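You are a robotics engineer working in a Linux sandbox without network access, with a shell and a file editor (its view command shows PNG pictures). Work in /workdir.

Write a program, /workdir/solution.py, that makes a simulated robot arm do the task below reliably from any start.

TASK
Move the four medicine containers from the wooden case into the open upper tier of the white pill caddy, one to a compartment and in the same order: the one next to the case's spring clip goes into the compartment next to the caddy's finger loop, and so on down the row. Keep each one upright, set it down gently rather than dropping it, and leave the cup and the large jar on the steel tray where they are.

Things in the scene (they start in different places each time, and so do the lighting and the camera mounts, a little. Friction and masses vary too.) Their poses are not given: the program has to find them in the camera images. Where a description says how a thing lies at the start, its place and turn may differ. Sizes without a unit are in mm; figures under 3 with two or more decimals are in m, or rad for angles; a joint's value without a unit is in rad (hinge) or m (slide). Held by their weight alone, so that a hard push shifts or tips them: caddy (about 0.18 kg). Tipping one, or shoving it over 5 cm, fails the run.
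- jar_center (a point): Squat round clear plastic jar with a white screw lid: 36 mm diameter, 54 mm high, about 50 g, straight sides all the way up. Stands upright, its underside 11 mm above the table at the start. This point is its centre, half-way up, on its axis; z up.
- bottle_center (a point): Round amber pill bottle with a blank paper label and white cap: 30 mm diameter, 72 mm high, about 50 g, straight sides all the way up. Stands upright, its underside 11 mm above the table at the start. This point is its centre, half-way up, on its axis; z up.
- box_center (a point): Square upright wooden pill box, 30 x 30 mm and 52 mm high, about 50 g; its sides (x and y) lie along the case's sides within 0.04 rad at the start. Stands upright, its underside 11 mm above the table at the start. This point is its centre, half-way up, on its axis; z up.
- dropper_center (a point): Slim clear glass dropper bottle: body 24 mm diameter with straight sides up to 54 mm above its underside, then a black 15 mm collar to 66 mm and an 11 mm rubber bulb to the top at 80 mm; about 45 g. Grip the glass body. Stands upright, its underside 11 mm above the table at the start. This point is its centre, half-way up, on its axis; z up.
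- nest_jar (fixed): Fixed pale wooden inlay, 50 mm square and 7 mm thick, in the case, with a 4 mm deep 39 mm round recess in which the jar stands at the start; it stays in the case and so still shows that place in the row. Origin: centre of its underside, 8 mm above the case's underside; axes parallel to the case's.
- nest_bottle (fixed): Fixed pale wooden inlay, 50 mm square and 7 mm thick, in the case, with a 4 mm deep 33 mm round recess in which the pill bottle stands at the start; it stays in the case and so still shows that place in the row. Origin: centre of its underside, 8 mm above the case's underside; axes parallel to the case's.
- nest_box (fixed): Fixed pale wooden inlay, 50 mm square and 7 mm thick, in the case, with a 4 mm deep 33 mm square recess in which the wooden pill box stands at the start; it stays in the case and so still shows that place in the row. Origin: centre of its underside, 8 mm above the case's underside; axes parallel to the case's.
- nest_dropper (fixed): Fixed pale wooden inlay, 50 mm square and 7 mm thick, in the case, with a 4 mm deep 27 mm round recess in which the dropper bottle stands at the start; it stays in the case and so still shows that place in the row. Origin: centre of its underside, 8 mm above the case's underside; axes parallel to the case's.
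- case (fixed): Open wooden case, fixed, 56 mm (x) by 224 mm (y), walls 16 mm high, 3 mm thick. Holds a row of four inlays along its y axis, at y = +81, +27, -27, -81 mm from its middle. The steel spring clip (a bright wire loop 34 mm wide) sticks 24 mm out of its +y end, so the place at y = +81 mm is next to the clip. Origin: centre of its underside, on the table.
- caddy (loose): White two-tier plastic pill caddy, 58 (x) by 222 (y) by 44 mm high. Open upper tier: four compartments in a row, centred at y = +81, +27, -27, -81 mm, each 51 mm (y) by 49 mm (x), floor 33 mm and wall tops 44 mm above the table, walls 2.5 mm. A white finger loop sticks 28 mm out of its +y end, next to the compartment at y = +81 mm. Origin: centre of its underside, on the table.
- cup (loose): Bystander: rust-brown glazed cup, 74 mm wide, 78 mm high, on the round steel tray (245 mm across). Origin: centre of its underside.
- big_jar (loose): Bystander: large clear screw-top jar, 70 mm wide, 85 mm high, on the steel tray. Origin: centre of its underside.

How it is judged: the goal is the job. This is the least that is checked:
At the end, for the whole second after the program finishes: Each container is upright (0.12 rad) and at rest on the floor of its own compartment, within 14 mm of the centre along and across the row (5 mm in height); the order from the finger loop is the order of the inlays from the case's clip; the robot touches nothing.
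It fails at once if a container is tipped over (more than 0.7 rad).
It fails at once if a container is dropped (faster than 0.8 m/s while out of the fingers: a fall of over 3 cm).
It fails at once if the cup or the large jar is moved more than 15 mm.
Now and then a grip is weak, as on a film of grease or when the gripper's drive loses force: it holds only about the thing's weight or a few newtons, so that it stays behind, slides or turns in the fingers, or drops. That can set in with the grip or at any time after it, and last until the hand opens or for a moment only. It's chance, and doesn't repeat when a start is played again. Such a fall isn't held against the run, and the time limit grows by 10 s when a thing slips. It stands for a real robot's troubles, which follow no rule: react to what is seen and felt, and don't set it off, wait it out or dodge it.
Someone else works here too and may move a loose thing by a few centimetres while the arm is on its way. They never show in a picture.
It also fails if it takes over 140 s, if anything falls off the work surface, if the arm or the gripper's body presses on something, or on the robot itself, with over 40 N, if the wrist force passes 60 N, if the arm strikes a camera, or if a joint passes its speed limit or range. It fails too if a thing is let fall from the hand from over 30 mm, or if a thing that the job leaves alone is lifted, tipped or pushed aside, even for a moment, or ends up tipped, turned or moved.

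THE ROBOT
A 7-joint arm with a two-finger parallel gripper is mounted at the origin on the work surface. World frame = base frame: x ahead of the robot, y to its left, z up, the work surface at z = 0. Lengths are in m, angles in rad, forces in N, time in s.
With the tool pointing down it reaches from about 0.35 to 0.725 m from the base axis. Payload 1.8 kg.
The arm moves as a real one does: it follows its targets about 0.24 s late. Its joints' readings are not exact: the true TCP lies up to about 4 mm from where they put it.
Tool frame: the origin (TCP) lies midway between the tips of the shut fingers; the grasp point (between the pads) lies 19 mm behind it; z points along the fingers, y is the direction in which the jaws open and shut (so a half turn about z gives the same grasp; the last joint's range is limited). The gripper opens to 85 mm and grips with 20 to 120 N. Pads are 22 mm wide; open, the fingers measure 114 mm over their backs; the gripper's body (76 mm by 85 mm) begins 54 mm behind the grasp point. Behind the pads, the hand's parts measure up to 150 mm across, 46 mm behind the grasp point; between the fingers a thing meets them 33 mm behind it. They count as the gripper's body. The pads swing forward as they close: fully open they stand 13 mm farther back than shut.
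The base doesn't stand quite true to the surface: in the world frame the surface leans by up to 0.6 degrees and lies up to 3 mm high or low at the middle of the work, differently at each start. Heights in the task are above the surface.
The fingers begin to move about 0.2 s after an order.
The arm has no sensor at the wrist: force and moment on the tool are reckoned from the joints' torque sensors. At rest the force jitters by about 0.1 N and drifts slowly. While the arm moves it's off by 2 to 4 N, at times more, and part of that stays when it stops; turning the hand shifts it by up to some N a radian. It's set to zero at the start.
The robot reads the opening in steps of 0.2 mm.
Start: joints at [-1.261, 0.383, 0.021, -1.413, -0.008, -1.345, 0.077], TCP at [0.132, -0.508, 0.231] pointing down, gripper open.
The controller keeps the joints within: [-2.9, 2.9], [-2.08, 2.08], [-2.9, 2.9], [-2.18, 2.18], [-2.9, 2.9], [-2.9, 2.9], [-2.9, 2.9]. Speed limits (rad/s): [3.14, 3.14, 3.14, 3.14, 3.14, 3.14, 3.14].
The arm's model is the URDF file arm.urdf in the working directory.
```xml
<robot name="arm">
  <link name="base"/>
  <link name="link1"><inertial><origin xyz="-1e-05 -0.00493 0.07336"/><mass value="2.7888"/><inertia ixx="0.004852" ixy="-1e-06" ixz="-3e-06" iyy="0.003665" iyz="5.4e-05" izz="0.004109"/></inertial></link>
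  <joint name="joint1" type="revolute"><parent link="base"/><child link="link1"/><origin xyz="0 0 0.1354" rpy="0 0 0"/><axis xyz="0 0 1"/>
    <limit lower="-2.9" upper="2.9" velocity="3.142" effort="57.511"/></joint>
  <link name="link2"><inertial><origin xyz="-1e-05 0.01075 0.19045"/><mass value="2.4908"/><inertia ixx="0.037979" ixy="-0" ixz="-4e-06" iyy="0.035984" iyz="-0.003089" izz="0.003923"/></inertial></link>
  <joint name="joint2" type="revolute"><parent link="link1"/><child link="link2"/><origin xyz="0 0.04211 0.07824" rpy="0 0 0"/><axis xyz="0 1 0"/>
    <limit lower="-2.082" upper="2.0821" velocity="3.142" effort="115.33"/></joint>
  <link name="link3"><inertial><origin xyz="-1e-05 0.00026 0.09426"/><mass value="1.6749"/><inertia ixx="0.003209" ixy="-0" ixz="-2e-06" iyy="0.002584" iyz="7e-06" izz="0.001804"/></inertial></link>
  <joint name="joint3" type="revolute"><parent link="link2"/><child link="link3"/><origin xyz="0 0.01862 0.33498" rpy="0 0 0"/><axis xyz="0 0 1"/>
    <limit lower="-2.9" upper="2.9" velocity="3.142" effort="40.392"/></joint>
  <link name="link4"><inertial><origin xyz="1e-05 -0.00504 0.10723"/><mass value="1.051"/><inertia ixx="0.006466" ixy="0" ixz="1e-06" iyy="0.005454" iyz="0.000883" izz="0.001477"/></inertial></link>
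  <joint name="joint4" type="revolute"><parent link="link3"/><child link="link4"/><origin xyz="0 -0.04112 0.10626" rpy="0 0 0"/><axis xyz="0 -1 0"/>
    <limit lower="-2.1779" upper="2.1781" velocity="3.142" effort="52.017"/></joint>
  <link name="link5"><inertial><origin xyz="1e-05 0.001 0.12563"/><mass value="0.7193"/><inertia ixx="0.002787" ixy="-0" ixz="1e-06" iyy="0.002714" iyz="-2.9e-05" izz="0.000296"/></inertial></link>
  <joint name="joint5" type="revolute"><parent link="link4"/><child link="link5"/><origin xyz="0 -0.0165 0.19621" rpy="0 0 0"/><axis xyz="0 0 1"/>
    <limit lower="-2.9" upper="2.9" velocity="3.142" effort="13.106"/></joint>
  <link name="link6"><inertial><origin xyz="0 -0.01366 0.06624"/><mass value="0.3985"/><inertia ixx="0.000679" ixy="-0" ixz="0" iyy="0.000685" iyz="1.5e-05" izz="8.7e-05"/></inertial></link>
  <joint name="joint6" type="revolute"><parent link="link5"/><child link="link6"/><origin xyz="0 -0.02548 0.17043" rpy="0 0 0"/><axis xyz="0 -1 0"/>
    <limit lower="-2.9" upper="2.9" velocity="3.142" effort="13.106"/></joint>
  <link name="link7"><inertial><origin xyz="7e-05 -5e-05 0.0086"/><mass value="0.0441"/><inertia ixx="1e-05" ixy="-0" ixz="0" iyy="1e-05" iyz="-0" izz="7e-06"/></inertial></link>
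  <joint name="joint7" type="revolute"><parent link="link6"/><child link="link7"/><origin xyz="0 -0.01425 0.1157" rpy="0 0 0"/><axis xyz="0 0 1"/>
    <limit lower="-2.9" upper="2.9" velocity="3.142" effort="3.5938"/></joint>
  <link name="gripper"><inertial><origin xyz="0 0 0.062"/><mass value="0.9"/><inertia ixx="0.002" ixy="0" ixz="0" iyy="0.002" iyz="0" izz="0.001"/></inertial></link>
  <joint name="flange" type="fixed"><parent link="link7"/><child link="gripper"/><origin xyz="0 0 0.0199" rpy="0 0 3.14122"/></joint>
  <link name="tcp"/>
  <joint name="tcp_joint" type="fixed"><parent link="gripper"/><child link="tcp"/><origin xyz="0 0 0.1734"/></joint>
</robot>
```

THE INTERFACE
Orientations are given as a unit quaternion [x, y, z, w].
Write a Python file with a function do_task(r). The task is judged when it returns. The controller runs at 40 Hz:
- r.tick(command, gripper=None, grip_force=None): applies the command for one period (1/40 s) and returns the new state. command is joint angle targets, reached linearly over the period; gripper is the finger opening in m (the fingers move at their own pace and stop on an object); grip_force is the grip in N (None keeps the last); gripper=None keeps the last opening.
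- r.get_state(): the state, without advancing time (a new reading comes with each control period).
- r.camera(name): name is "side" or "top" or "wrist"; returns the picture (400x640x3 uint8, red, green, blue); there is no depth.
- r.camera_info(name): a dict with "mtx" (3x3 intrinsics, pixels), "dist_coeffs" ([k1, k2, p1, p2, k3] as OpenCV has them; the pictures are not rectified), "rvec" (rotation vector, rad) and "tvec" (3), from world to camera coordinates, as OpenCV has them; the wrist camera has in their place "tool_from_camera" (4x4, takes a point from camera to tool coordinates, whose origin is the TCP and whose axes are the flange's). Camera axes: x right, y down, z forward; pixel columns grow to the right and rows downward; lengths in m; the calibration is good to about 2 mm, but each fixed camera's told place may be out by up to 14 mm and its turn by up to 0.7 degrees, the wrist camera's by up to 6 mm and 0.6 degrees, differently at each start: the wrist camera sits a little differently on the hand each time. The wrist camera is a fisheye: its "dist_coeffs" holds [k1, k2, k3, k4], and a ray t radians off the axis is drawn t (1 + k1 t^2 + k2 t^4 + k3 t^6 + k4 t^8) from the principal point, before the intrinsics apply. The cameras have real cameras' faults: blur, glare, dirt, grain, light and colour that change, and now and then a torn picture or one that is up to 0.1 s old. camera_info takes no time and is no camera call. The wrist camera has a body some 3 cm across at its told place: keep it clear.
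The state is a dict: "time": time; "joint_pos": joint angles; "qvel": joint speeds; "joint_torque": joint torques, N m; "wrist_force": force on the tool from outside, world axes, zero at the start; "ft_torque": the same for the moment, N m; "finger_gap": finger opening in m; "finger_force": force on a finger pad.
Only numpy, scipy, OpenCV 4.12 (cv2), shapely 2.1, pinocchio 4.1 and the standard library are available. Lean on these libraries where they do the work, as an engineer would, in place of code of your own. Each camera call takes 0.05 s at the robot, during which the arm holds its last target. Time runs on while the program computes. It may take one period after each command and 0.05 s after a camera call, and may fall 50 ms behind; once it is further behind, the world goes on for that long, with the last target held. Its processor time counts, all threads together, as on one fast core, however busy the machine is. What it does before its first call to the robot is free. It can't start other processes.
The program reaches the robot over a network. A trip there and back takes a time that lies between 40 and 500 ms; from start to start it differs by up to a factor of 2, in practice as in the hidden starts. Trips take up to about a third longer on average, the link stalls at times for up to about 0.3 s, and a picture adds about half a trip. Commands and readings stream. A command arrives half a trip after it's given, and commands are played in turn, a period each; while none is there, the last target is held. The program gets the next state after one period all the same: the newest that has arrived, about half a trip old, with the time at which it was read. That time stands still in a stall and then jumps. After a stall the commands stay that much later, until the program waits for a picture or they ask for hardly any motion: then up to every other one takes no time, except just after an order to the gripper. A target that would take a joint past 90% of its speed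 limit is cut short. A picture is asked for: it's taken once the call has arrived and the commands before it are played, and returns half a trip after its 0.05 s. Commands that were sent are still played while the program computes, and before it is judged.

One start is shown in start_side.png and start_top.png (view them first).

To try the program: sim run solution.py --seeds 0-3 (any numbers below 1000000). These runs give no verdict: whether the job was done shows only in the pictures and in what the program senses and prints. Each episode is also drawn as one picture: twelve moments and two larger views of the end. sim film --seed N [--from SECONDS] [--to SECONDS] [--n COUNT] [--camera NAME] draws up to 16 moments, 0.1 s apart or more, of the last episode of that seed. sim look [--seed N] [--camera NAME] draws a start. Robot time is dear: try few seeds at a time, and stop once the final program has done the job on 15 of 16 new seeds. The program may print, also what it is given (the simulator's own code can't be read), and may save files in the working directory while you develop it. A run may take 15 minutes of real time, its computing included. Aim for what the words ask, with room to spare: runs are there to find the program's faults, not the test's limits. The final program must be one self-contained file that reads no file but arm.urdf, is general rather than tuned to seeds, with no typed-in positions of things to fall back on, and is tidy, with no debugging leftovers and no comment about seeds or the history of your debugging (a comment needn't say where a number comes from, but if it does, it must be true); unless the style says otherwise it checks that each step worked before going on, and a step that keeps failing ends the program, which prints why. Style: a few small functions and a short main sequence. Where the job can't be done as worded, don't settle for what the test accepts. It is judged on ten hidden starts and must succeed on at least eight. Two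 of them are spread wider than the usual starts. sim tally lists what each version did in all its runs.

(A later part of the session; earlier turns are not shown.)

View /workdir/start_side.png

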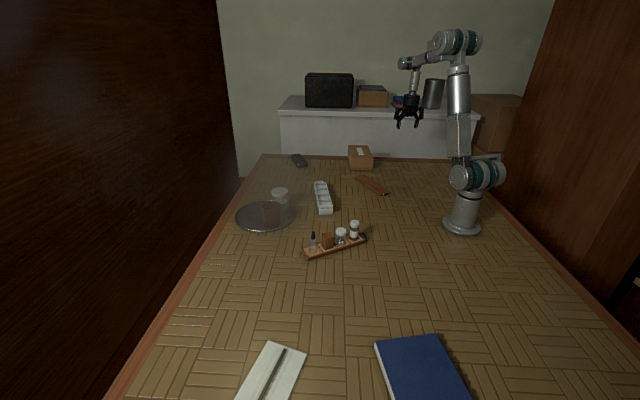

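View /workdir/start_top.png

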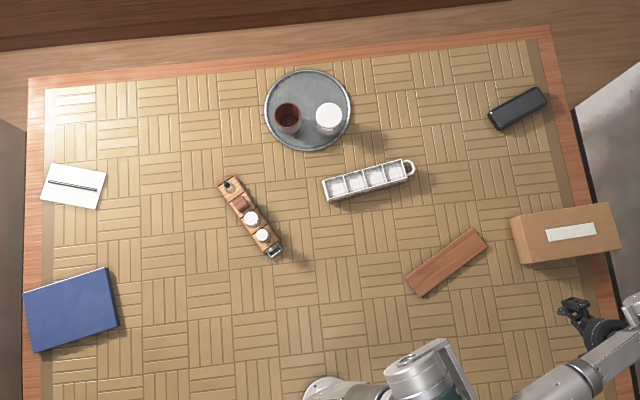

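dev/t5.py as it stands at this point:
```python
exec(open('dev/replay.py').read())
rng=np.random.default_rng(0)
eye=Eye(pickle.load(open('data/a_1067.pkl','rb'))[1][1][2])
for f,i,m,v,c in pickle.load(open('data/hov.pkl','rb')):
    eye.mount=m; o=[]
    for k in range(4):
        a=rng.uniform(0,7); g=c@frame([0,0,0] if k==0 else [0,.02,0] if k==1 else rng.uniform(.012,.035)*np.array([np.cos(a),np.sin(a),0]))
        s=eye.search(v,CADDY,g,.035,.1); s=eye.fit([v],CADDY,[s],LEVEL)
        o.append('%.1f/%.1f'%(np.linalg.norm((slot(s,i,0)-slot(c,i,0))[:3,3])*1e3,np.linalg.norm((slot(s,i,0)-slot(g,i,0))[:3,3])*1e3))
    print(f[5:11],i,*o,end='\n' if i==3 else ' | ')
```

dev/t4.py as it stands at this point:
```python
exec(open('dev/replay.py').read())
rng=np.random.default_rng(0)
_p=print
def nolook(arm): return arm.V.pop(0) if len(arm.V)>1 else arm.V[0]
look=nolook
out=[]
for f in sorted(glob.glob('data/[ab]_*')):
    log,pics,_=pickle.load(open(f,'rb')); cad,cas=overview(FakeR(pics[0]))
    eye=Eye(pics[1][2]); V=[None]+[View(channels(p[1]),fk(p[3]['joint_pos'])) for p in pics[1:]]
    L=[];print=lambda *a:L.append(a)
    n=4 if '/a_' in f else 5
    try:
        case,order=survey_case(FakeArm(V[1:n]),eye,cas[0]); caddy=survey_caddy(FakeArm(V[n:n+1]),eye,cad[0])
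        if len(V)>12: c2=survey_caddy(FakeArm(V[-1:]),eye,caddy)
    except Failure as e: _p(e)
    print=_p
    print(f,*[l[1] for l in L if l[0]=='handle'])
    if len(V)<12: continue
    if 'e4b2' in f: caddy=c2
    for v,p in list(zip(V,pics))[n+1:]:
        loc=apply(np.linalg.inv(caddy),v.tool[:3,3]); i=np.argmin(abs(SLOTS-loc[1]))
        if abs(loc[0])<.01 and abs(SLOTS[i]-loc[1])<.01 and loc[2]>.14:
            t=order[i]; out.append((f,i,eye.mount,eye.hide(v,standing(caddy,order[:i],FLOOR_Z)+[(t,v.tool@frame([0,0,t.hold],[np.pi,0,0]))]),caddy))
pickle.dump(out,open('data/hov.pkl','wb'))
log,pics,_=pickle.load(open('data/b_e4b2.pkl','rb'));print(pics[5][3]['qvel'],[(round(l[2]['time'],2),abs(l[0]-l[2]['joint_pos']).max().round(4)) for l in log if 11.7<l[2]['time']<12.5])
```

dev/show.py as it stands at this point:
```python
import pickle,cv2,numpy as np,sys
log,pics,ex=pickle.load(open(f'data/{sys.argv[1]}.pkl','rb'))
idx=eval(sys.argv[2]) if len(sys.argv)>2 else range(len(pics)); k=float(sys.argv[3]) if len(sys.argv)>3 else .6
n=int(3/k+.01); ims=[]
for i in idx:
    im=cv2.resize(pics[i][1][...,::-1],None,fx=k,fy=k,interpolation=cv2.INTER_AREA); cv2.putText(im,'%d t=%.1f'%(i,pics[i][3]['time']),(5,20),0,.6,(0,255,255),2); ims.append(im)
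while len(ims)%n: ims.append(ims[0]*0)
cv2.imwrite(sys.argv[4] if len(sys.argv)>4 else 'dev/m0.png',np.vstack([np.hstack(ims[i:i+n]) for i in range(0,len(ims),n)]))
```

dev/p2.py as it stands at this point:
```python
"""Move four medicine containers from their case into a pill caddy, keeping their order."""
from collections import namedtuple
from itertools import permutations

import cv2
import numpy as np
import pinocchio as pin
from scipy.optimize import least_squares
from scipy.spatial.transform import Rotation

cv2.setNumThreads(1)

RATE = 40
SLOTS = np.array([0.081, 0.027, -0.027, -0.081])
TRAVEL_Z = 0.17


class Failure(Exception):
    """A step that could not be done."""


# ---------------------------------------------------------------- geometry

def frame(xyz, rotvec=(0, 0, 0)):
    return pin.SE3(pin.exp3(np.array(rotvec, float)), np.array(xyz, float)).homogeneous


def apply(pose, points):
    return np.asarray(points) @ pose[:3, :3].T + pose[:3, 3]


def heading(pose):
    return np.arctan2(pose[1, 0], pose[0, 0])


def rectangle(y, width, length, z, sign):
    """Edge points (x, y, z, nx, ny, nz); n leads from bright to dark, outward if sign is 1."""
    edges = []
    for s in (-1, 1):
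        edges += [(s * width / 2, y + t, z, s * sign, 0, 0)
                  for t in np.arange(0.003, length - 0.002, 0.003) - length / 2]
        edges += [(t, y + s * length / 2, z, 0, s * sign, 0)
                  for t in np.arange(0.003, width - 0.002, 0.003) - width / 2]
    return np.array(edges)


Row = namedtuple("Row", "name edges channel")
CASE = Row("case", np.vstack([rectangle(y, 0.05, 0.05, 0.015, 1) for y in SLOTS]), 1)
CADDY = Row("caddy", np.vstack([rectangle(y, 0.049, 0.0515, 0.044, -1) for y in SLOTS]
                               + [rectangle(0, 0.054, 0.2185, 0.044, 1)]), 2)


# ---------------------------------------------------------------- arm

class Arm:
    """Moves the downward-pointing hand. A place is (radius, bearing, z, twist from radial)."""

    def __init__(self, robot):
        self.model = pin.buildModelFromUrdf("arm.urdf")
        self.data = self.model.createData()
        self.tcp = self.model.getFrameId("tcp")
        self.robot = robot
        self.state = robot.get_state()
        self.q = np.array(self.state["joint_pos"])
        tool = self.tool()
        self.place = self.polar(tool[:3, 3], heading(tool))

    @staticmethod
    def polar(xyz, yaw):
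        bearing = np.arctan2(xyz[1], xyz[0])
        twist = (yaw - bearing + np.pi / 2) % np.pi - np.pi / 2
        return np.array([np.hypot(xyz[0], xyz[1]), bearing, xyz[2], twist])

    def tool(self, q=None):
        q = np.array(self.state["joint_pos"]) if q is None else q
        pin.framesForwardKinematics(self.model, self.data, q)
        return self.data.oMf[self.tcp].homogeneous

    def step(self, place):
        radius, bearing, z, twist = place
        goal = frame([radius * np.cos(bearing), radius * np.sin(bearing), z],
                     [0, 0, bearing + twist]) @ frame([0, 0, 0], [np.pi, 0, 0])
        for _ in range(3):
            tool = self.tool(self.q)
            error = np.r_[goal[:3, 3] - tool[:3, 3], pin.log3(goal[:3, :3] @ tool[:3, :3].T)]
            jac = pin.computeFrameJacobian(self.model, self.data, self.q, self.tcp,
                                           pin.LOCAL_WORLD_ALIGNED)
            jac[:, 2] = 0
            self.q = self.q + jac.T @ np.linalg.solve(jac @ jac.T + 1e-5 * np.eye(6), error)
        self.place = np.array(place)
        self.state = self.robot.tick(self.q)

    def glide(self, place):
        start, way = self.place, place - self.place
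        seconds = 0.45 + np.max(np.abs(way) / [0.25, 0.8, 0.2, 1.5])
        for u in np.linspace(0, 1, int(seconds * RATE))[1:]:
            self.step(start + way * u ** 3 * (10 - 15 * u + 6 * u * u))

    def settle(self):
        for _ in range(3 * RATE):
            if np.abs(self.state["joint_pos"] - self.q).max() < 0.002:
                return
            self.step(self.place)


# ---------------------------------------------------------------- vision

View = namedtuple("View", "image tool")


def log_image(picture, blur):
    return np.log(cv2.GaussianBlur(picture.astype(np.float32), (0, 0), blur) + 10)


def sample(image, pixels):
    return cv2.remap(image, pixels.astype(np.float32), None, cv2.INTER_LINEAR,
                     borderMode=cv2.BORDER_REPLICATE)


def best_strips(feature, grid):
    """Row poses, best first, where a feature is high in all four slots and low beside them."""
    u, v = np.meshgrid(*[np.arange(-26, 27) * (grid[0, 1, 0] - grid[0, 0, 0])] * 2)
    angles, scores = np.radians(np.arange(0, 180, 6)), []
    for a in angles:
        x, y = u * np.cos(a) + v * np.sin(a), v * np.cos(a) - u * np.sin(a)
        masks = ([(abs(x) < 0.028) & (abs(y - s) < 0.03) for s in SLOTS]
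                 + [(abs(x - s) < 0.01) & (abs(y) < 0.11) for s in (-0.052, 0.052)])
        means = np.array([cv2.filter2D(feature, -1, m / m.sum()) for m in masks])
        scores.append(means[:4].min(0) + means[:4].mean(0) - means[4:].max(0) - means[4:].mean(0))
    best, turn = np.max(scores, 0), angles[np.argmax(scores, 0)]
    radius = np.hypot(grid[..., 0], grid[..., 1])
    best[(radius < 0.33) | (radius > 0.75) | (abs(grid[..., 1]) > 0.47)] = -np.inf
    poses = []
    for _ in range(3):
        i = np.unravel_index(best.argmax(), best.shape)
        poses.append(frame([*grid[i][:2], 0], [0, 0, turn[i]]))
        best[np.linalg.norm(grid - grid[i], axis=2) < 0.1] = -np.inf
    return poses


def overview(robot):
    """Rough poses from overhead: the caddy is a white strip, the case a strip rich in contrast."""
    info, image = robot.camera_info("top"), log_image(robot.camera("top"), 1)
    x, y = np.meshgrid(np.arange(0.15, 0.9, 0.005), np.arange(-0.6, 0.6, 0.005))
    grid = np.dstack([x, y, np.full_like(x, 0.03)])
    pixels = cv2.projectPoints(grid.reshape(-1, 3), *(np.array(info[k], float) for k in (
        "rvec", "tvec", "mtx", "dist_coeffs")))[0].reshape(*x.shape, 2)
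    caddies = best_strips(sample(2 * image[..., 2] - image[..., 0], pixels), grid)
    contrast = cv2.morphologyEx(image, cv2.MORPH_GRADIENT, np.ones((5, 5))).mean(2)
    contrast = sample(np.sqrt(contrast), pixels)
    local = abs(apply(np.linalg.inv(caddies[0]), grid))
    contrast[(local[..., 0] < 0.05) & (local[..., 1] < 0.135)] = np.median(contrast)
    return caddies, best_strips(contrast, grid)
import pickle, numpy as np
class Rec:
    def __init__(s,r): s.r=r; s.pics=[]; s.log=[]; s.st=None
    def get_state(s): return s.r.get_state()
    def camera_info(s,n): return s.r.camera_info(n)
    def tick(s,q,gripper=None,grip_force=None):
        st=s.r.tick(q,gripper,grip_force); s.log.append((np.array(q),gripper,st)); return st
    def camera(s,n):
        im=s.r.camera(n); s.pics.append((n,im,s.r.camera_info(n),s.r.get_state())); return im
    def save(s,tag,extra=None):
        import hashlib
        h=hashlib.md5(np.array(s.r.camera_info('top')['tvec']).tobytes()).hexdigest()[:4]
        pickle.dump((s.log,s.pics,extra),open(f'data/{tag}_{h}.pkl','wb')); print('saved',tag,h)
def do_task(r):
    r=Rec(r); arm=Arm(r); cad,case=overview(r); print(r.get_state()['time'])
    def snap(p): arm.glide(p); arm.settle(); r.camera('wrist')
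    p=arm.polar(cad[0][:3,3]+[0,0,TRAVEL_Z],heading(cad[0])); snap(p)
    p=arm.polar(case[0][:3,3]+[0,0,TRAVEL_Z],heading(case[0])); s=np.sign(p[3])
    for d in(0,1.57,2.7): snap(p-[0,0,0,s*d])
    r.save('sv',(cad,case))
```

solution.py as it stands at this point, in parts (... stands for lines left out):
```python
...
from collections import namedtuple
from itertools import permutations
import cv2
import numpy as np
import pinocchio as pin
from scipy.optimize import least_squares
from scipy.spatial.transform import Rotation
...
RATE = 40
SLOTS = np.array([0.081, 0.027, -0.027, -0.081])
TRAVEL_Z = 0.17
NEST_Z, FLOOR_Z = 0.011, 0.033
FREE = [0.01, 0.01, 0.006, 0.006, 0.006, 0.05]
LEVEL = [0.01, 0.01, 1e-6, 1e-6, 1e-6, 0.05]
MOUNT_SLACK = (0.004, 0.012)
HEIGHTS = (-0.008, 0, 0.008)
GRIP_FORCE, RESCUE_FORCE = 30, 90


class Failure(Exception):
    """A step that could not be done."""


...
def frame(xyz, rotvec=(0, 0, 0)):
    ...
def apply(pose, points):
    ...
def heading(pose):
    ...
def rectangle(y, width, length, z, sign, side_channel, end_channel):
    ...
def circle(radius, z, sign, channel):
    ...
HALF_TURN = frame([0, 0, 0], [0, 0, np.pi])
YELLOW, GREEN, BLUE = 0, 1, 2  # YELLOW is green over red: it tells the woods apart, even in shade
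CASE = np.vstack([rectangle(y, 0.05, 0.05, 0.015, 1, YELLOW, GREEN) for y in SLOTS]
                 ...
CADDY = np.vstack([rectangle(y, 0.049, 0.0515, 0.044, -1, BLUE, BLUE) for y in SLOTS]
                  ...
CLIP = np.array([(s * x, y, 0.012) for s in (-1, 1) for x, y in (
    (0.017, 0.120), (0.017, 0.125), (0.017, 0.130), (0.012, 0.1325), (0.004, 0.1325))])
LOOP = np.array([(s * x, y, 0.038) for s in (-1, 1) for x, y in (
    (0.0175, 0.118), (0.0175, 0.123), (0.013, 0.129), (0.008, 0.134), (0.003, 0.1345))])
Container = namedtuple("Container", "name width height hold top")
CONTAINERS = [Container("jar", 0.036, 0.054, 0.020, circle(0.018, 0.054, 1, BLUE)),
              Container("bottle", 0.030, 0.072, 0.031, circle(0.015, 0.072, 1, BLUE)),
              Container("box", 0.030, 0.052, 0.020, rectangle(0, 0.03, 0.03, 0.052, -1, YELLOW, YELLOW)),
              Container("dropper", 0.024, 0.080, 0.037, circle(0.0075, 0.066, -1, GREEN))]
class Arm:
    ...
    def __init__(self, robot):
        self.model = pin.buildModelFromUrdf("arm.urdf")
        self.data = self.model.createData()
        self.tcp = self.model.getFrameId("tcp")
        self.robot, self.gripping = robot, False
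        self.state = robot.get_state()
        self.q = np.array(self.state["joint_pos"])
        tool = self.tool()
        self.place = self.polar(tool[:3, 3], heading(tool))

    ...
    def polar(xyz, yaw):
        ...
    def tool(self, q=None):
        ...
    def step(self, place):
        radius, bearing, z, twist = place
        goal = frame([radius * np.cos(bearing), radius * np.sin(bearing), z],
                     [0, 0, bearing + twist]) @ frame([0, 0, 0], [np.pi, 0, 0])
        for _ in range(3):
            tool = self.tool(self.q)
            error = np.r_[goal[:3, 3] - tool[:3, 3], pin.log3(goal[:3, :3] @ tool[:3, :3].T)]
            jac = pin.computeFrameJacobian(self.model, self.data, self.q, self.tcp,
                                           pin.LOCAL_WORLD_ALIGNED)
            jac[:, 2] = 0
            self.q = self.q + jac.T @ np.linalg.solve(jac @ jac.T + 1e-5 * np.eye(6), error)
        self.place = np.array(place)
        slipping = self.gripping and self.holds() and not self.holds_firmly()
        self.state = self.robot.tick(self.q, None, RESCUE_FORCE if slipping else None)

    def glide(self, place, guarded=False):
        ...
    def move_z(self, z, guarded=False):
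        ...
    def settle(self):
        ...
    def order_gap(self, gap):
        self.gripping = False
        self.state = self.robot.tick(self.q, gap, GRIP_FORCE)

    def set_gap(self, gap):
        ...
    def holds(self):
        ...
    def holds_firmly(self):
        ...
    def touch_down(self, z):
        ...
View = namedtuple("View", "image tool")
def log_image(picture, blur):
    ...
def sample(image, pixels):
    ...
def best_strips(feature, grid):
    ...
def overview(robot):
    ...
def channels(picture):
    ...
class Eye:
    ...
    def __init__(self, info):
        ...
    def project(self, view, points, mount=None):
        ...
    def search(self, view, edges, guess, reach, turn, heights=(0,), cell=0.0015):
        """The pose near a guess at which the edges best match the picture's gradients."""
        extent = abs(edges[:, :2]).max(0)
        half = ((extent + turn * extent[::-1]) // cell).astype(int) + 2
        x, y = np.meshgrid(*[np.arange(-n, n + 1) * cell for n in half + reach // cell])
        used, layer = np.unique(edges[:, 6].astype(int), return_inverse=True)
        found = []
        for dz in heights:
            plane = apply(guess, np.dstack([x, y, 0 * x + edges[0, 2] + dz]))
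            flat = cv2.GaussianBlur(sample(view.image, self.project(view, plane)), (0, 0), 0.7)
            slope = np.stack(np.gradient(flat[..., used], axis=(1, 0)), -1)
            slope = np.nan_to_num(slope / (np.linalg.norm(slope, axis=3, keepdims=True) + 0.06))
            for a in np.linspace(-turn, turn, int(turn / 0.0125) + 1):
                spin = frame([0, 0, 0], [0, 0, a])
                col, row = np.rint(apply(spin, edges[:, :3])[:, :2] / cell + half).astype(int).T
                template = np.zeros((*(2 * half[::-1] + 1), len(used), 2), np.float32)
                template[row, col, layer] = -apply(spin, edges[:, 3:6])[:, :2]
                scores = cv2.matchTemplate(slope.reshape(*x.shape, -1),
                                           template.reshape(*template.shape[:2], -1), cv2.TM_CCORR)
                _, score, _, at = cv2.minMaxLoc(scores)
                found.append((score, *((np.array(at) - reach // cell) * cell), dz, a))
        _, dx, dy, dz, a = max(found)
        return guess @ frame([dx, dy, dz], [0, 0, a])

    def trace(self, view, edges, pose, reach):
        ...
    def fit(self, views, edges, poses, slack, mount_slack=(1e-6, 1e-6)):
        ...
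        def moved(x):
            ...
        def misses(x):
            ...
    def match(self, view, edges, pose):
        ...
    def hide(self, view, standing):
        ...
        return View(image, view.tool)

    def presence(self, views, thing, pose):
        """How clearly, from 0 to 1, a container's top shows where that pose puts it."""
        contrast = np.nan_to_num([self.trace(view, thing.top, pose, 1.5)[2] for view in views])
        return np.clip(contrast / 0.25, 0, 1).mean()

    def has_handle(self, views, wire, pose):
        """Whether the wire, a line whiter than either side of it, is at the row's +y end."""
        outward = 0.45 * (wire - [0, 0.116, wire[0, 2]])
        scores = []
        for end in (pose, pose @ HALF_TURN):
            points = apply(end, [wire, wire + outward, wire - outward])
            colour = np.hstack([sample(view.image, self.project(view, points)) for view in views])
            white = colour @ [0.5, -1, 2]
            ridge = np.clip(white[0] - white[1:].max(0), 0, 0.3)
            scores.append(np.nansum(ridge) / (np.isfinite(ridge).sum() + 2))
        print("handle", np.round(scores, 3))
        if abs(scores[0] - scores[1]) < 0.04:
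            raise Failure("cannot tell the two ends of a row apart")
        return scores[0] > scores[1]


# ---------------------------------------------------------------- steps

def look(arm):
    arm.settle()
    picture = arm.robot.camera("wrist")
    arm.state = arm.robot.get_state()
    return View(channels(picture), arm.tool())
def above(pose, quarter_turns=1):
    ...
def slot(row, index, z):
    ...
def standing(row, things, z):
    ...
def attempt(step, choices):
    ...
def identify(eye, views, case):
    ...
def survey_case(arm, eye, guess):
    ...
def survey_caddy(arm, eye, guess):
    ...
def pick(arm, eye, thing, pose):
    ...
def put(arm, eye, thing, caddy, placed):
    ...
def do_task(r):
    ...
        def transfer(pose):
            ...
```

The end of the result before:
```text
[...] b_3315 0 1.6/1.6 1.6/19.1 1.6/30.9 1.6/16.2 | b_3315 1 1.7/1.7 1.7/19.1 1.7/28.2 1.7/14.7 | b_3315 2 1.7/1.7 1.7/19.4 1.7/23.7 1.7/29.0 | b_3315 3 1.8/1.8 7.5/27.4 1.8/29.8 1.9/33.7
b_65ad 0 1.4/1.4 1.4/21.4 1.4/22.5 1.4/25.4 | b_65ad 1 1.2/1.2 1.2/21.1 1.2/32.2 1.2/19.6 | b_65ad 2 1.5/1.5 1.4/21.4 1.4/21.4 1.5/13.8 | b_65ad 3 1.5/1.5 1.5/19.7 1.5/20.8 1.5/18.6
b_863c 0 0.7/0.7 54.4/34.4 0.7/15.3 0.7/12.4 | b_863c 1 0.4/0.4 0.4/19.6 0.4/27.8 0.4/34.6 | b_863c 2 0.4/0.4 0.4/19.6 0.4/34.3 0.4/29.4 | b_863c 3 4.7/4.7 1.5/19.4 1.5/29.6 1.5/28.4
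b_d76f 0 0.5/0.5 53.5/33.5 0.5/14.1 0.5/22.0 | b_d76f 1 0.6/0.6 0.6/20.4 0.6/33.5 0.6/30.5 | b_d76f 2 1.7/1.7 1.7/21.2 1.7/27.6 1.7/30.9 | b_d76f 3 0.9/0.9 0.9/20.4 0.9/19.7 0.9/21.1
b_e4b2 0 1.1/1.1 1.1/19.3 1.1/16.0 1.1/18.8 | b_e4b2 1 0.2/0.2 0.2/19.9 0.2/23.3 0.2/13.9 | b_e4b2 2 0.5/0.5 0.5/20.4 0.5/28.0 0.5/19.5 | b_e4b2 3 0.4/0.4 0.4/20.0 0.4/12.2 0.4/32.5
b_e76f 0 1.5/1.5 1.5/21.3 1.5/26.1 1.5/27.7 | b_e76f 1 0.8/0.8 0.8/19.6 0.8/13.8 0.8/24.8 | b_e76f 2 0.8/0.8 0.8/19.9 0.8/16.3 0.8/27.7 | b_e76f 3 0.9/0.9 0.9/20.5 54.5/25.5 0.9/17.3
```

```bash
cd /workdir; cat > dev/t6.py <<'E'
exec(open('dev/replay.py').read())
R=[]
for f in ['data/b_7a3f.pkl','data/b_e4b2.pkl']:
    log,pics,_=pickle.load(open(f,'rb')); cad,cas=overview(FakeR(pics[0]))
    eye=Eye(pics[1][2]); V=[None]+[View(channels(p[1]),fk(p[3]['joint_pos'])) for p in pics[1:]]
    case,order=survey_case(FakeArm(V[1:5]),eye,cas[0]); v=eye.hide(V[5],[])
    s=eye.search(v,CADDY,cad[0],.06,.3,HEIGHTS);c=eye.fit([v],CADDY,[s],FREE);print(cad[0][:3,3]*1e3,s[:3,3]*1e3,c[:3,3]*1e3,c[2,:2]*57)
    im=cv2.resize(pics[5][1],None,fx=2,fy=2);draw(im,eye,v,CADDY,c);draw(im,eye,v,LOOP,c,(0,0,255));draw(im,eye,v,LOOP,c@HALF_TURN,(0,0,255));R.append(im[250:600,:,::-1])
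cv2.imwrite('dev/m0.png',np.vstack(R))
E
python3 dev/t6.py
```

View /workdir/dev/m0.png

```text
scores 1 [0.76 0.64 0.51 0.78]
scores 1 [0.79 0.82 0.47 0.63]
handle [0.21 0.01]
[ 585. -180.    0.] [ 592.47 -159.15    0.  ] [ 592.59 -160.04    2.54] [0.11 0.09]
scores 1 [0.8  0.34 0.97 0.92]
scores 1 [0.69 0.42 0.8  0.67]
handle [0.01 0.24]
[630. 125.   0.] [603.   84.5   0. ] [605.24  84.91   4.15] [-0.01 -0.03]
```

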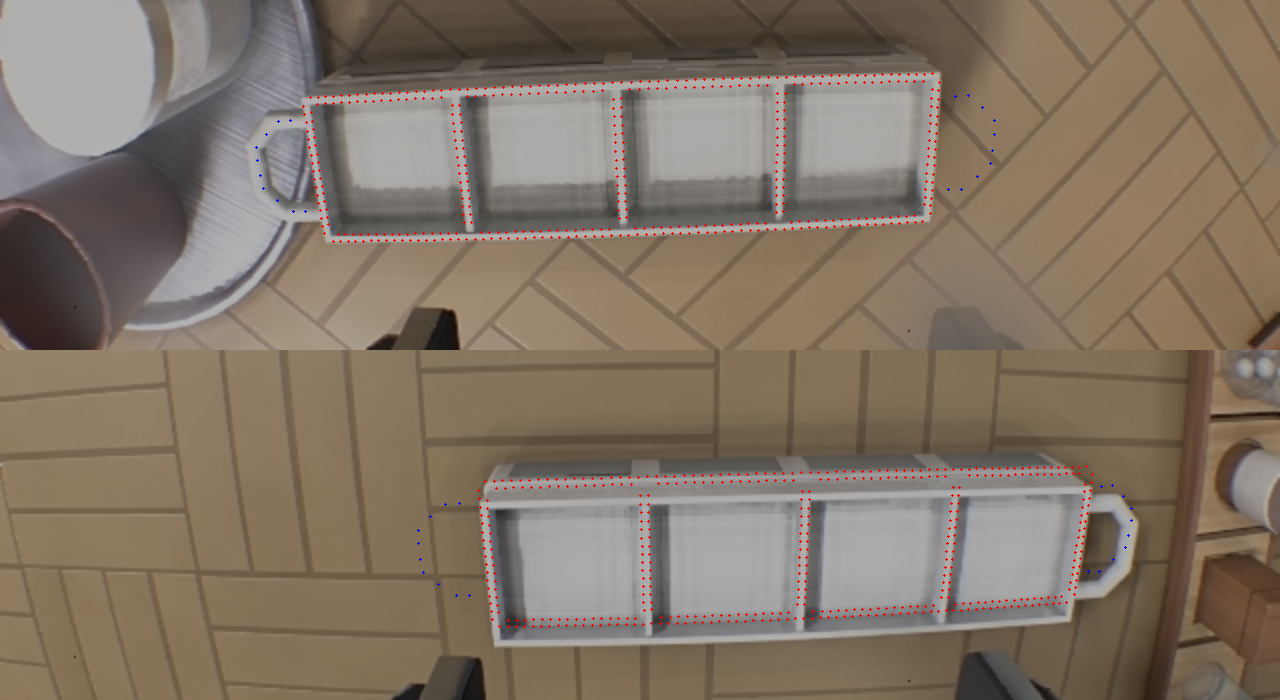

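```bash
cd /workdir; cat > dev/t7.py <<'E'
exec(open('dev/replay.py').read())
import os
def score(eye,v,E,pose,c):
    at=eye.project(v,apply(pose,E[:,:3]+.0015*E[:,3:6]));bt=eye.project(v,apply(pose,E[:,:3]-.0015*E[:,3:6]))
    im=v.image
    d=(sample(im,bt[None])[0]-sample(im,at[None])[0])[np.arange(len(E)),E[:,6].astype(int)]/2
    return np.nansum(d/(abs(d)+c))
items=[]
for f in sorted(glob.glob('data/[ab]_*')+glob.glob('data/sv_*')):
    log,pics,_=pickle.load(open(f,'rb')); cad,cas=overview(FakeR(pics[0])); eye=Eye(pics[1][2])
    n=1 if '/sv' in f else 4 if '/a_' in f else 5
    v=eye.hide(View(channels(pics[n][1]),fk(pics[n][3]['joint_pos'])),[])
    c=eye.search(v,CADDY,cad[0],.06,.3,HEIGHTS)
    if 'b_e4b2' in f: c[0,3]-=.006
    c=eye.fit([v],CADDY,[c],FREE)
    v=View(cv2.GaussianBlur(v.image,(0,0),1.2),v.tool)
    cam=apply(np.linalg.inv(c),(v.tool@eye.mount)[:3,3])
    O=rectangle(0,.054,.2185,.044,1,YELLOW,YELLOW); far=O[((cam-O[:,:3])*O[:,3:6]).sum(1)<0]
    o=[]
    for E,k in((CADDY,.06),(CADDY,.2),(np.vstack([CADDY,O]),.06),(np.vstack([CADDY,O]),.2),(np.vstack([CADDY,far]),.06),(np.vstack([CADDY,far]),.15)):
        s0=score(eye,v,E,c,k)
        alt=max(score(eye,v,E,c@frame([dx,0,0]),k) for dx in np.arange(-.02,.02,.001) if abs(dx)>.0035)
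        alt2=max(score(eye,v,E,c@frame([0,dy,0]),k) for dy in np.arange(-.06,.06,.001) if abs(dy)>.0035)
        o.append('%.2f/%.2f'%(alt/s0,alt2/s0))
    print(f[5:12],*o)
E
python3 dev/t7.py
```

```text
a_1067. 0.35/0.75 0.43/0.74 0.42/0.69 0.55/0.68 0.37/0.67 0.39/0.67
a_55c1. 0.53/0.86 0.54/0.80 0.55/0.80 0.55/0.75 0.54/0.79 0.54/0.76
a_6e39. 0.84/0.82 0.65/0.80 0.70/0.74 0.60/0.74 0.72/0.73 0.62/0.74
a_d2d2. 0.55/0.79 0.48/0.78 0.48/0.73 0.44/0.73 0.55/0.72 0.50/0.73
a_f080. 0.49/0.81 0.48/0.76 0.55/0.74 0.52/0.71 0.46/0.73 0.46/0.71
a_f7cd. 0.44/0.78 0.47/0.77 0.50/0.72 0.50/0.72 0.41/0.72 0.44/0.71
a_f7d9. 0.55/0.81 0.51/0.79 0.54/0.75 0.51/0.74 0.50/0.75 0.48/0.74
a_fd5b. 0.50/0.75 0.44/0.74 0.45/0.71 0.42/0.70 0.50/0.70 0.47/0.70
b_23c1. 0.67/0.78 0.58/0.77 0.65/0.70 0.58/0.71 0.64/0.70 0.59/0.71
b_3315. 0.94/0.86 0.83/0.79 0.87/0.79 0.78/0.74 0.96/0.81 0.88/0.76
b_65ad. 0.89/0.74 0.78/0.74 0.99/0.67 0.92/0.67 0.93/0.66 0.84/0.66
b_7a3f. 0.63/0.78 0.57/0.78 0.57/0.73 0.58/0.73 0.66/0.73 0.60/0.73
b_863c. 1.17/0.74 1.02/0.74 1.26/0.73 1.12/0.72 1.15/0.71 1.05/0.71
b_d76f. 0.39/0.79 0.35/0.78 0.34/0.75 0.32/0.74 0.37/0.75 0.35/0.74
b_e4b2. 1.03/0.77 1.08/0.74 0.97/0.72 1.04/0.69 1.04/0.70 1.08/0.68
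b_e76f. 0.36/0.79 0.32/0.77 0.32/0.74 0.30/0.73 0.35/0.74 0.32/0.74
sv_23c1 0.71/0.77 0.60/0.77 0.67/0.69 0.59/0.70 0.67/0.69 0.60/0.70
sv_3315 0.91/0.88 0.80/0.80 0.83/0.81 0.76/0.75 0.93/0.83 0.85/0.77
sv_55c1 0.50/0.85 0.52/0.80 0.52/0.79 0.52/0.75 0.51/0.79 0.52/0.75
sv_63fa 0.37/0.80 0.33/0.78 0.33/0.75 0.31/0.74 0.36/0.75 0.33/0.74
sv_71fa 0.43/0.77 0.38/0.77 0.37/0.74 0.34/0.74 0.40/0.73 0.37/0.73
sv_9fa1 0.80/0.78 0.70/0.77 0.82/0.71 0.73/0.70 0.54/0.71 0.54/0.70
sv_a403 0.51/0.85 0.45/0.84 0.46/0.81 0.42/0.79 0.52/0.81 0.47/0.80
sv_ddd4 0.55/0.74 0.50/0.74 0.49/0.69 0.46/0.70 0.49/0.69 0.47/0.69
```

```bash
cd /workdir; python3 - <<'E'
s=open('solution.py').read()
s=s.replace("keepdims=True) + 0.06))","keepdims=True) + 0.12))")
a=s.index("    def has_handle");b=s.index("# ---------------------------------------------------------------- steps")
s=s[:a]+'''    def has_handle(self, views, wire, pose):
        """Whether the wire is at the row's +y end: whiter than its sides, greyer than the mat."""
        outward = 0.45 * (wire - [0, 0.116, wire[0, 2]])
        mat = np.nanmedian([view.image[::8, ::8] for view in views], axis=(0, 1, 2))
        scores = []
        for end in (pose, pose @ HALF_TURN):
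            points = apply(end, [wire, wire + outward, wire - outward])
            colour = np.hstack([sample(view.image, self.project(view, points)) for view in views])
            white, grey = colour @ [0.5, -1, 2], (colour[0] - mat) @ [0.5, -1, 1]
            score = np.clip(white[0] - white[1:].max(0), 0, 0.3) + np.clip(grey - 0.1, 0, 0.15)
            scores.append(np.nansum(score) / (np.isfinite(score).sum() + 2))
        print("handle", np.round(scores, 3))
        if abs(scores[0] - scores[1]) < 0.04:
            raise Failure("cannot tell the two ends of a row apart")
        return scores[0] > scores[1]


'''+s[b:]
s=s.replace('''        slipping = self.gripping and self.holds() and not self.holds_firmly()
        self.state = self.robot.tick(self.q, None, RESCUE_FORCE if slipping else None)
''','''        self.state = self.robot.tick(self.q)
''').replace("        self.robot, self.gripping = robot, False\n","        self.robot = robot\n").replace("GRIP_FORCE, RESCUE_FORCE = 30, 90","GRIP_FORCE = 30").replace("        self.gripping = False\n","")
open('solution.py','w').write(s)
E
python3 dev/t4.py | head -18
```

```text
data/a_1067.pkl [0.01 0.08] [0.36 0.  ] [0.3 0. ]
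data/a_55c1.pkl [0.   0.35] [0.01 0.38] [0.37 0.01]
data/a_6e39.pkl [0.01 0.36] [0.01 0.38] [0.38 0.01]
data/a_d2d2.pkl [0.01 0.37] [0.38 0.01] [0.33 0.01]
data/a_f080.pkl [0.34 0.02] [0.01 0.38] [0.35 0.  ]
data/a_f7cd.pkl [0.34 0.02] [0.01 0.38] [0.34 0.01]
data/a_f7d9.pkl [0.01 0.4 ] [0.01 0.38] [0.37 0.01]
data/a_fd5b.pkl [0.02 0.3 ] [0.02 0.38] [0.38 0.02]
data/b_23c1.pkl [0.01 0.37] [0.01 0.38] [0.38 0.01]
data/b_3315.pkl [0.27 0.02] [0.35 0.  ] [0.36 0.02]
data/b_65ad.pkl [0.01 0.38] [0.   0.38] [0.35 0.  ]
data/b_7a3f.pkl [0.34 0.01] [0.01 0.14]
data/b_863c.pkl [0.22 0.01] [0.38 0.13] [0.38 0.13]
data/b_d76f.pkl [0.01 0.35] [0.38 0.01] [0.38 0.  ]
data/b_e4b2.pkl [0.01 0.38] [0.   0.15] [0.33 0.  ]
data/b_e76f.pkl [0.02 0.35] [0.02 0.38] [0.37 0.05]
[ 0.    0.   -0.01  0.   -0.   -0.   -0.  ] [(11.72, np.float64(0.089)), (11.75, np.float64(0.0684)), (11.77, np.float64(0.0594)), (11.79, np.float64(0.0475)), (11.82, np.float64(0.0374)), (11.85, np.float64(0.0263)), (11.88, np.float64(0.0205)), (11.9, np.float64(0.0159)), (11.92, np.float64(0.0133)), (11.94, np.float64(0.01)), (11.97, np.float64(0.0074)), (11.99, np.float64(0.0056)), (12.02, np.float64(0.0049)), (12.05, np.float64(0.0041)), (12.07, np.float64(0.0037)), (12.1, np.float64(0.0031)), (12.12, np.float64(0.0028)), (12.15, np.float64(0.0023)), (12.17, np.float64(0.0021)), (12.2, np.float64(0.0018))]
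```

```bash
cd /workdir; cat > dev/t8.py <<'E'
exec(open('dev/replay.py').read())
_p=print;out=[]
for f in sorted(glob.glob('data/[ab]_*')):
    log,pics,_=pickle.load(open(f,'rb')); cad,cas=overview(FakeR(pics[0]))
    if len(pics)<12: continue
    eye=Eye(pics[1][2]); V=[None]+[View(channels(p[1]),fk(p[3]['joint_pos'])) for p in pics[1:]]
    print=lambda *a:None
    n=4 if '/a_' in f else 5
    case,order=survey_case(FakeArm(V[1:n]+V[n-1:n]),eye,cas[0]); c2=survey_caddy(FakeArm(V[-1:]*3),eye,V[-1].tool@frame([0,0,.17],[np.pi,0,0]))
    print=_p
    hov=[v for v in V[n+1:] if abs(apply(np.linalg.inv(case),v.tool[:3,3])[0])<.01 and v.tool[2,3]>.15]
    for i,t in enumerate(order):
        p=slot(case,i,NEST_Z); own=[v for v in hov if np.linalg.norm((v.tool-p)[:2,3])<.01]
        out.append((f,'nest',t.name,1,eye.mount,own[0],p))
        if i<3:
            nx=[v for v in hov if np.linalg.norm((v.tool-slot(case,i+1,0))[:2,3])<.01][0]
            out.append((f,'nest',t.name,0,eye.mount,nx,p))
        out.append((f,'cad',t.name,1,eye.mount,V[-1],slot(c2,i,FLOOR_Z)))
        out.append((f,'cad',t.name,0,eye.mount,V[n],slot(c2,i,FLOOR_Z)))
pickle.dump(out,open('data/pres.pkl','wb'))
E
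python3 dev/t8.py
cat > dev/t9.py <<'E'
exec(open('dev/replay.py').read())
eye=Eye(pickle.load(open('data/a_1067.pkl','rb'))[1][1][2]);T={t.name:t for t in CONTAINERS}
from collections import defaultdict
D1=defaultdict(list);D2=defaultdict(list)
for f,w,n,y,m,v,p in pickle.load(open('data/pres.pkl','rb')):
    eye.mount=m;t=T[n]
    s=eye.search(v,t.top,p,.009,0,cell=.00075)
    D1[w,n,y].append(eye.presence([v],t,s))
    ring=lambda k:sample(v.image,eye.project(v,apply(s,t.top[:,:3]*[k,k,1]))[None])[0]
    c=np.nanmedian(ring(.5),0)-np.nanmedian(v.image,(0,1))
    D2[w,n,y].append(c[YELLOW] if n=='box' else c[GREEN] if n=='dropper' else c@[.5,-1,1])
for k in sorted(D1): print(k,np.array(D1[k]),np.array(D2[k]))
E
python3 dev/t9.py
```

```text
('cad', 'bottle', 0) [0.12 0.3  0.41 0.25 0.35 0.4  0.42 0.28 0.42 0.21 0.25 0.24 0.37 0.24 0.29] [ 0.21  0.34  0.38 -0.02  0.36  0.37  0.37  0.32  0.35  0.    0.37  0.35  0.36 -0.    0.29]
('cad', 'bottle', 1) [0.32 0.95 0.76 0.91 0.9  0.87 0.87 0.94 0.88 0.17 0.73 0.68 0.93 0.79 0.86] [0.2  0.4  0.38 0.25 0.32 0.38 0.37 0.3  0.38 0.05 0.37 0.36 0.36 0.36 0.29]
('cad', 'box', 0) [0.03 0.1  0.06 0.06 0.06 0.04 0.12 0.04 0.04 0.04 0.05 0.04 0.05 0.06 0.09] [0.06 0.28 0.26 0.17 0.31 0.3  0.27 0.21 0.27 0.23 0.29 0.31 0.27 0.27 0.2 ]
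('cad', 'box', 1) [0.38 0.37 0.57 0.4  0.47 0.41 0.36 0.36 0.61 0.04 0.66 0.61 0.56 0.57 0.45] [-0.18 -0.25 -0.25 -0.16 -0.33 -0.21 -0.24 -0.29 -0.29  0.26 -0.26 -0.24 -0.27 -0.27 -0.24]
('cad', 'dropper', 0) [0.22 0.16 0.47 0.56 0.43 0.18 0.3  0.56 0.47 0.6  0.4  0.34 0.56 0.4  0.31] [-0.03  0.17 -0.28 -0.18  0.23  0.33  0.32 -0.16 -0.38 -0.32 -0.54  0.25 -0.18 -0.02  0.31]
('cad', 'dropper', 1) [0.8  0.83 0.36 0.85 0.8  0.75 0.24 0.87 0.8  0.19 0.81 0.86 0.98 0.81 0.66] [-0.98 -0.6  -0.31 -0.74 -0.62 -0.6   0.37 -0.94 -0.74  0.39 -0.54 -0.73 -0.89 -0.86 -0.24]
('cad', 'jar', 0) [0.16 0.48 0.46 0.36 0.55 0.44 0.4  0.32 0.46 0.35 0.48 0.35 0.4  0.22 0.46] [ 0.2   0.38  0.38  0.29  0.33  0.37  0.36  0.3   0.38  0.31  0.36  0.35  0.36 -0.02  0.27]
('cad', 'jar', 1) [0.33 0.78 0.83 0.87 0.87 0.68 0.92 0.95 0.63 0.35 0.87 0.66 0.92 0.75 0.85] [ 0.2   0.4   0.39  0.24  0.32  0.38  0.37  0.3   0.38 -0.13  0.36  0.35  0.36  0.36  0.25]
('nest', 'bottle', 0) [0.43 0.67 0.56 0.56 0.65 0.63 0.5  0.62 0.54 0.55 0.51] [ 0.12  0.05 -0.   -0.04  0.06  0.06  0.05 -0.02  0.04 -0.01  0.05]
('nest', 'bottle', 1) [0.37 0.99 0.98 0.92 0.97 0.85 0.99 0.78 0.8  0.96 0.94 0.92 1.   0.91 0.81] [0.26 0.38 0.38 0.27 0.34 0.36 0.39 0.31 0.37 0.35 0.37 0.39 0.39 0.37 0.27]
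('nest', 'box', 0) [0.16 0.27 0.31 0.39 0.18 0.19 0.34 0.18 0.47 0.38] [-0.13  0.01 -0.   -0.01  0.09 -0.11 -0.03 -0.04  0.13 -0.  ]
('nest', 'box', 1) [0.47 0.42 0.28 0.28 0.44 0.39 0.42 0.4  0.46 0.25 0.4  0.28 0.48 0.46 0.38] [-0.15 -0.3  -0.25 -0.22 -0.31 -0.19 -0.23 -0.27 -0.26 -0.22 -0.25 -0.18 -0.31 -0.26 -0.24]
('nest', 'dropper', 0) [0.46 0.99 0.44 0.48 0.38 1.   0.46 0.47 0.25 0.5  0.37] [ 0.13 -0.83  0.16  0.07  0.23 -0.76  0.11  0.06  0.1  -0.04 -0.  ]
('nest', 'dropper', 1) [0.99 0.81 0.83 0.97 0.85 0.98 0.99 0.95 0.9  0.93 0.98 0.98 0.83 0.95 0.81] [-0.65 -0.85 -1.22 -0.79 -1.06 -1.14 -0.68 -0.76 -0.64 -0.62 -0.79 -0.74 -1.19 -0.82 -0.67]
('nest', 'jar', 0) [0.49 0.71 0.69 0.75 0.49 0.61 0.4  0.47 0.66 0.49 0.69 0.59 0.71] [-0.18 -0.02 -0.03 -0.06  0.04 -0.04  0.14 -0.02 -0.03 -0.1  -0.08 -0.04  0.01]
('nest', 'jar', 1) [0.73 0.96 0.99 0.97 0.99 0.98 0.95 0.69 0.96 0.82 0.94 0.94 0.99 0.96 0.93] [0.2  0.31 0.38 0.27 0.34 0.34 0.39 0.3  0.37 0.36 0.37 0.38 0.39 0.37 0.28]
```

```bash
cd /workdir; cat > dev/t9.py <<'E'
exec(open('dev/replay.py').read())
eye=Eye(pickle.load(open('data/a_1067.pkl','rb'))[1][1][2]);T={t.name:t for t in CONTAINERS}
from collections import defaultdict
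D1=defaultdict(list);D2=defaultdict(list)
for f,w,n,y,m,v,p in pickle.load(open('data/pres.pkl','rb')):
    if 'b_3315' in f: continue
    eye.mount=m;t=T[n]
    s=eye.search(v,t.top,p,.009,0,cell=.00075)
    D1[w,n,y].append(np.mean(eye.trace(v,t.top,s,1.5)[2]>.04))
    D2[w,n,y].append(eye.match(v,t.top,s))
for k in sorted(D1): print(k,np.array(D1[k]),np.array(D2[k]))
E
python3 dev/t9.py | grep cad
```

```text
('cad', 'bottle', 0) [0.35 0.33 0.53 0.4  0.42 0.42 0.53 0.4  0.47 0.25 0.25 0.47 0.35 0.35] [0.19 0.2  0.18 0.25 0.18 0.3  0.2  0.23 0.3  0.17 0.17 0.2  0.3  0.25]
('cad', 'bottle', 1) [0.95 1.   0.9  1.   1.   0.97 1.   0.97 0.97 0.97 0.82 1.   0.9  0.97] [0.55 0.44 0.54 0.59 0.51 0.51 0.61 0.46 0.59 0.6  0.57 0.46 0.66 0.65]
('cad', 'box', 0) [0.   0.25 0.25 0.06 0.14 0.06 0.25 0.   0.   0.03 0.   0.03 0.14 0.33] [0.   0.5  0.5  0.12 0.33 0.07 0.39 0.   0.   0.08 0.   0.   0.25 0.59]
('cad', 'box', 1) [0.92 0.75 0.89 1.   0.92 0.86 0.97 0.86 0.89 0.86 1.   1.   1.   1.  ] [0.43 0.32 0.76 0.92 0.76 0.73 0.83 0.6  0.58 0.78 0.73 0.95 0.92 0.7 ]
('cad', 'dropper', 0) [0.53 0.6  0.53 0.72 0.62 0.38 0.57 0.8  0.6  0.62 0.53 0.88 0.5  0.45] [0.32 0.23 0.21 0.37 0.42 0.39 0.45 0.44 0.34 0.31 0.35 0.29 0.47 0.32]
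('cad', 'dropper', 1) [0.85 1.   0.53 0.88 0.85 0.82 0.47 0.97 0.82 0.85 0.97 1.   0.82 0.82] [0.57 0.59 0.25 0.66 0.76 0.59 0.28 0.77 0.69 0.58 0.56 0.49 0.58 0.43]
('cad', 'jar', 0) [0.33 0.57 0.62 0.47 0.8  0.53 0.42 0.35 0.75 0.55 0.42 0.53 0.38 0.55] [0.28 0.34 0.25 0.45 0.4  0.36 0.16 0.21 0.41 0.37 0.27 0.4  0.37 0.31]
('cad', 'jar', 1) [0.93 0.88 0.9  1.   1.   0.97 1.   1.   0.8  0.95 0.75 1.   0.82 0.97] [0.55 0.54 0.46 0.32 0.49 0.74 0.54 0.41 0.54 0.57 0.48 0.41 0.59 0.56]
```

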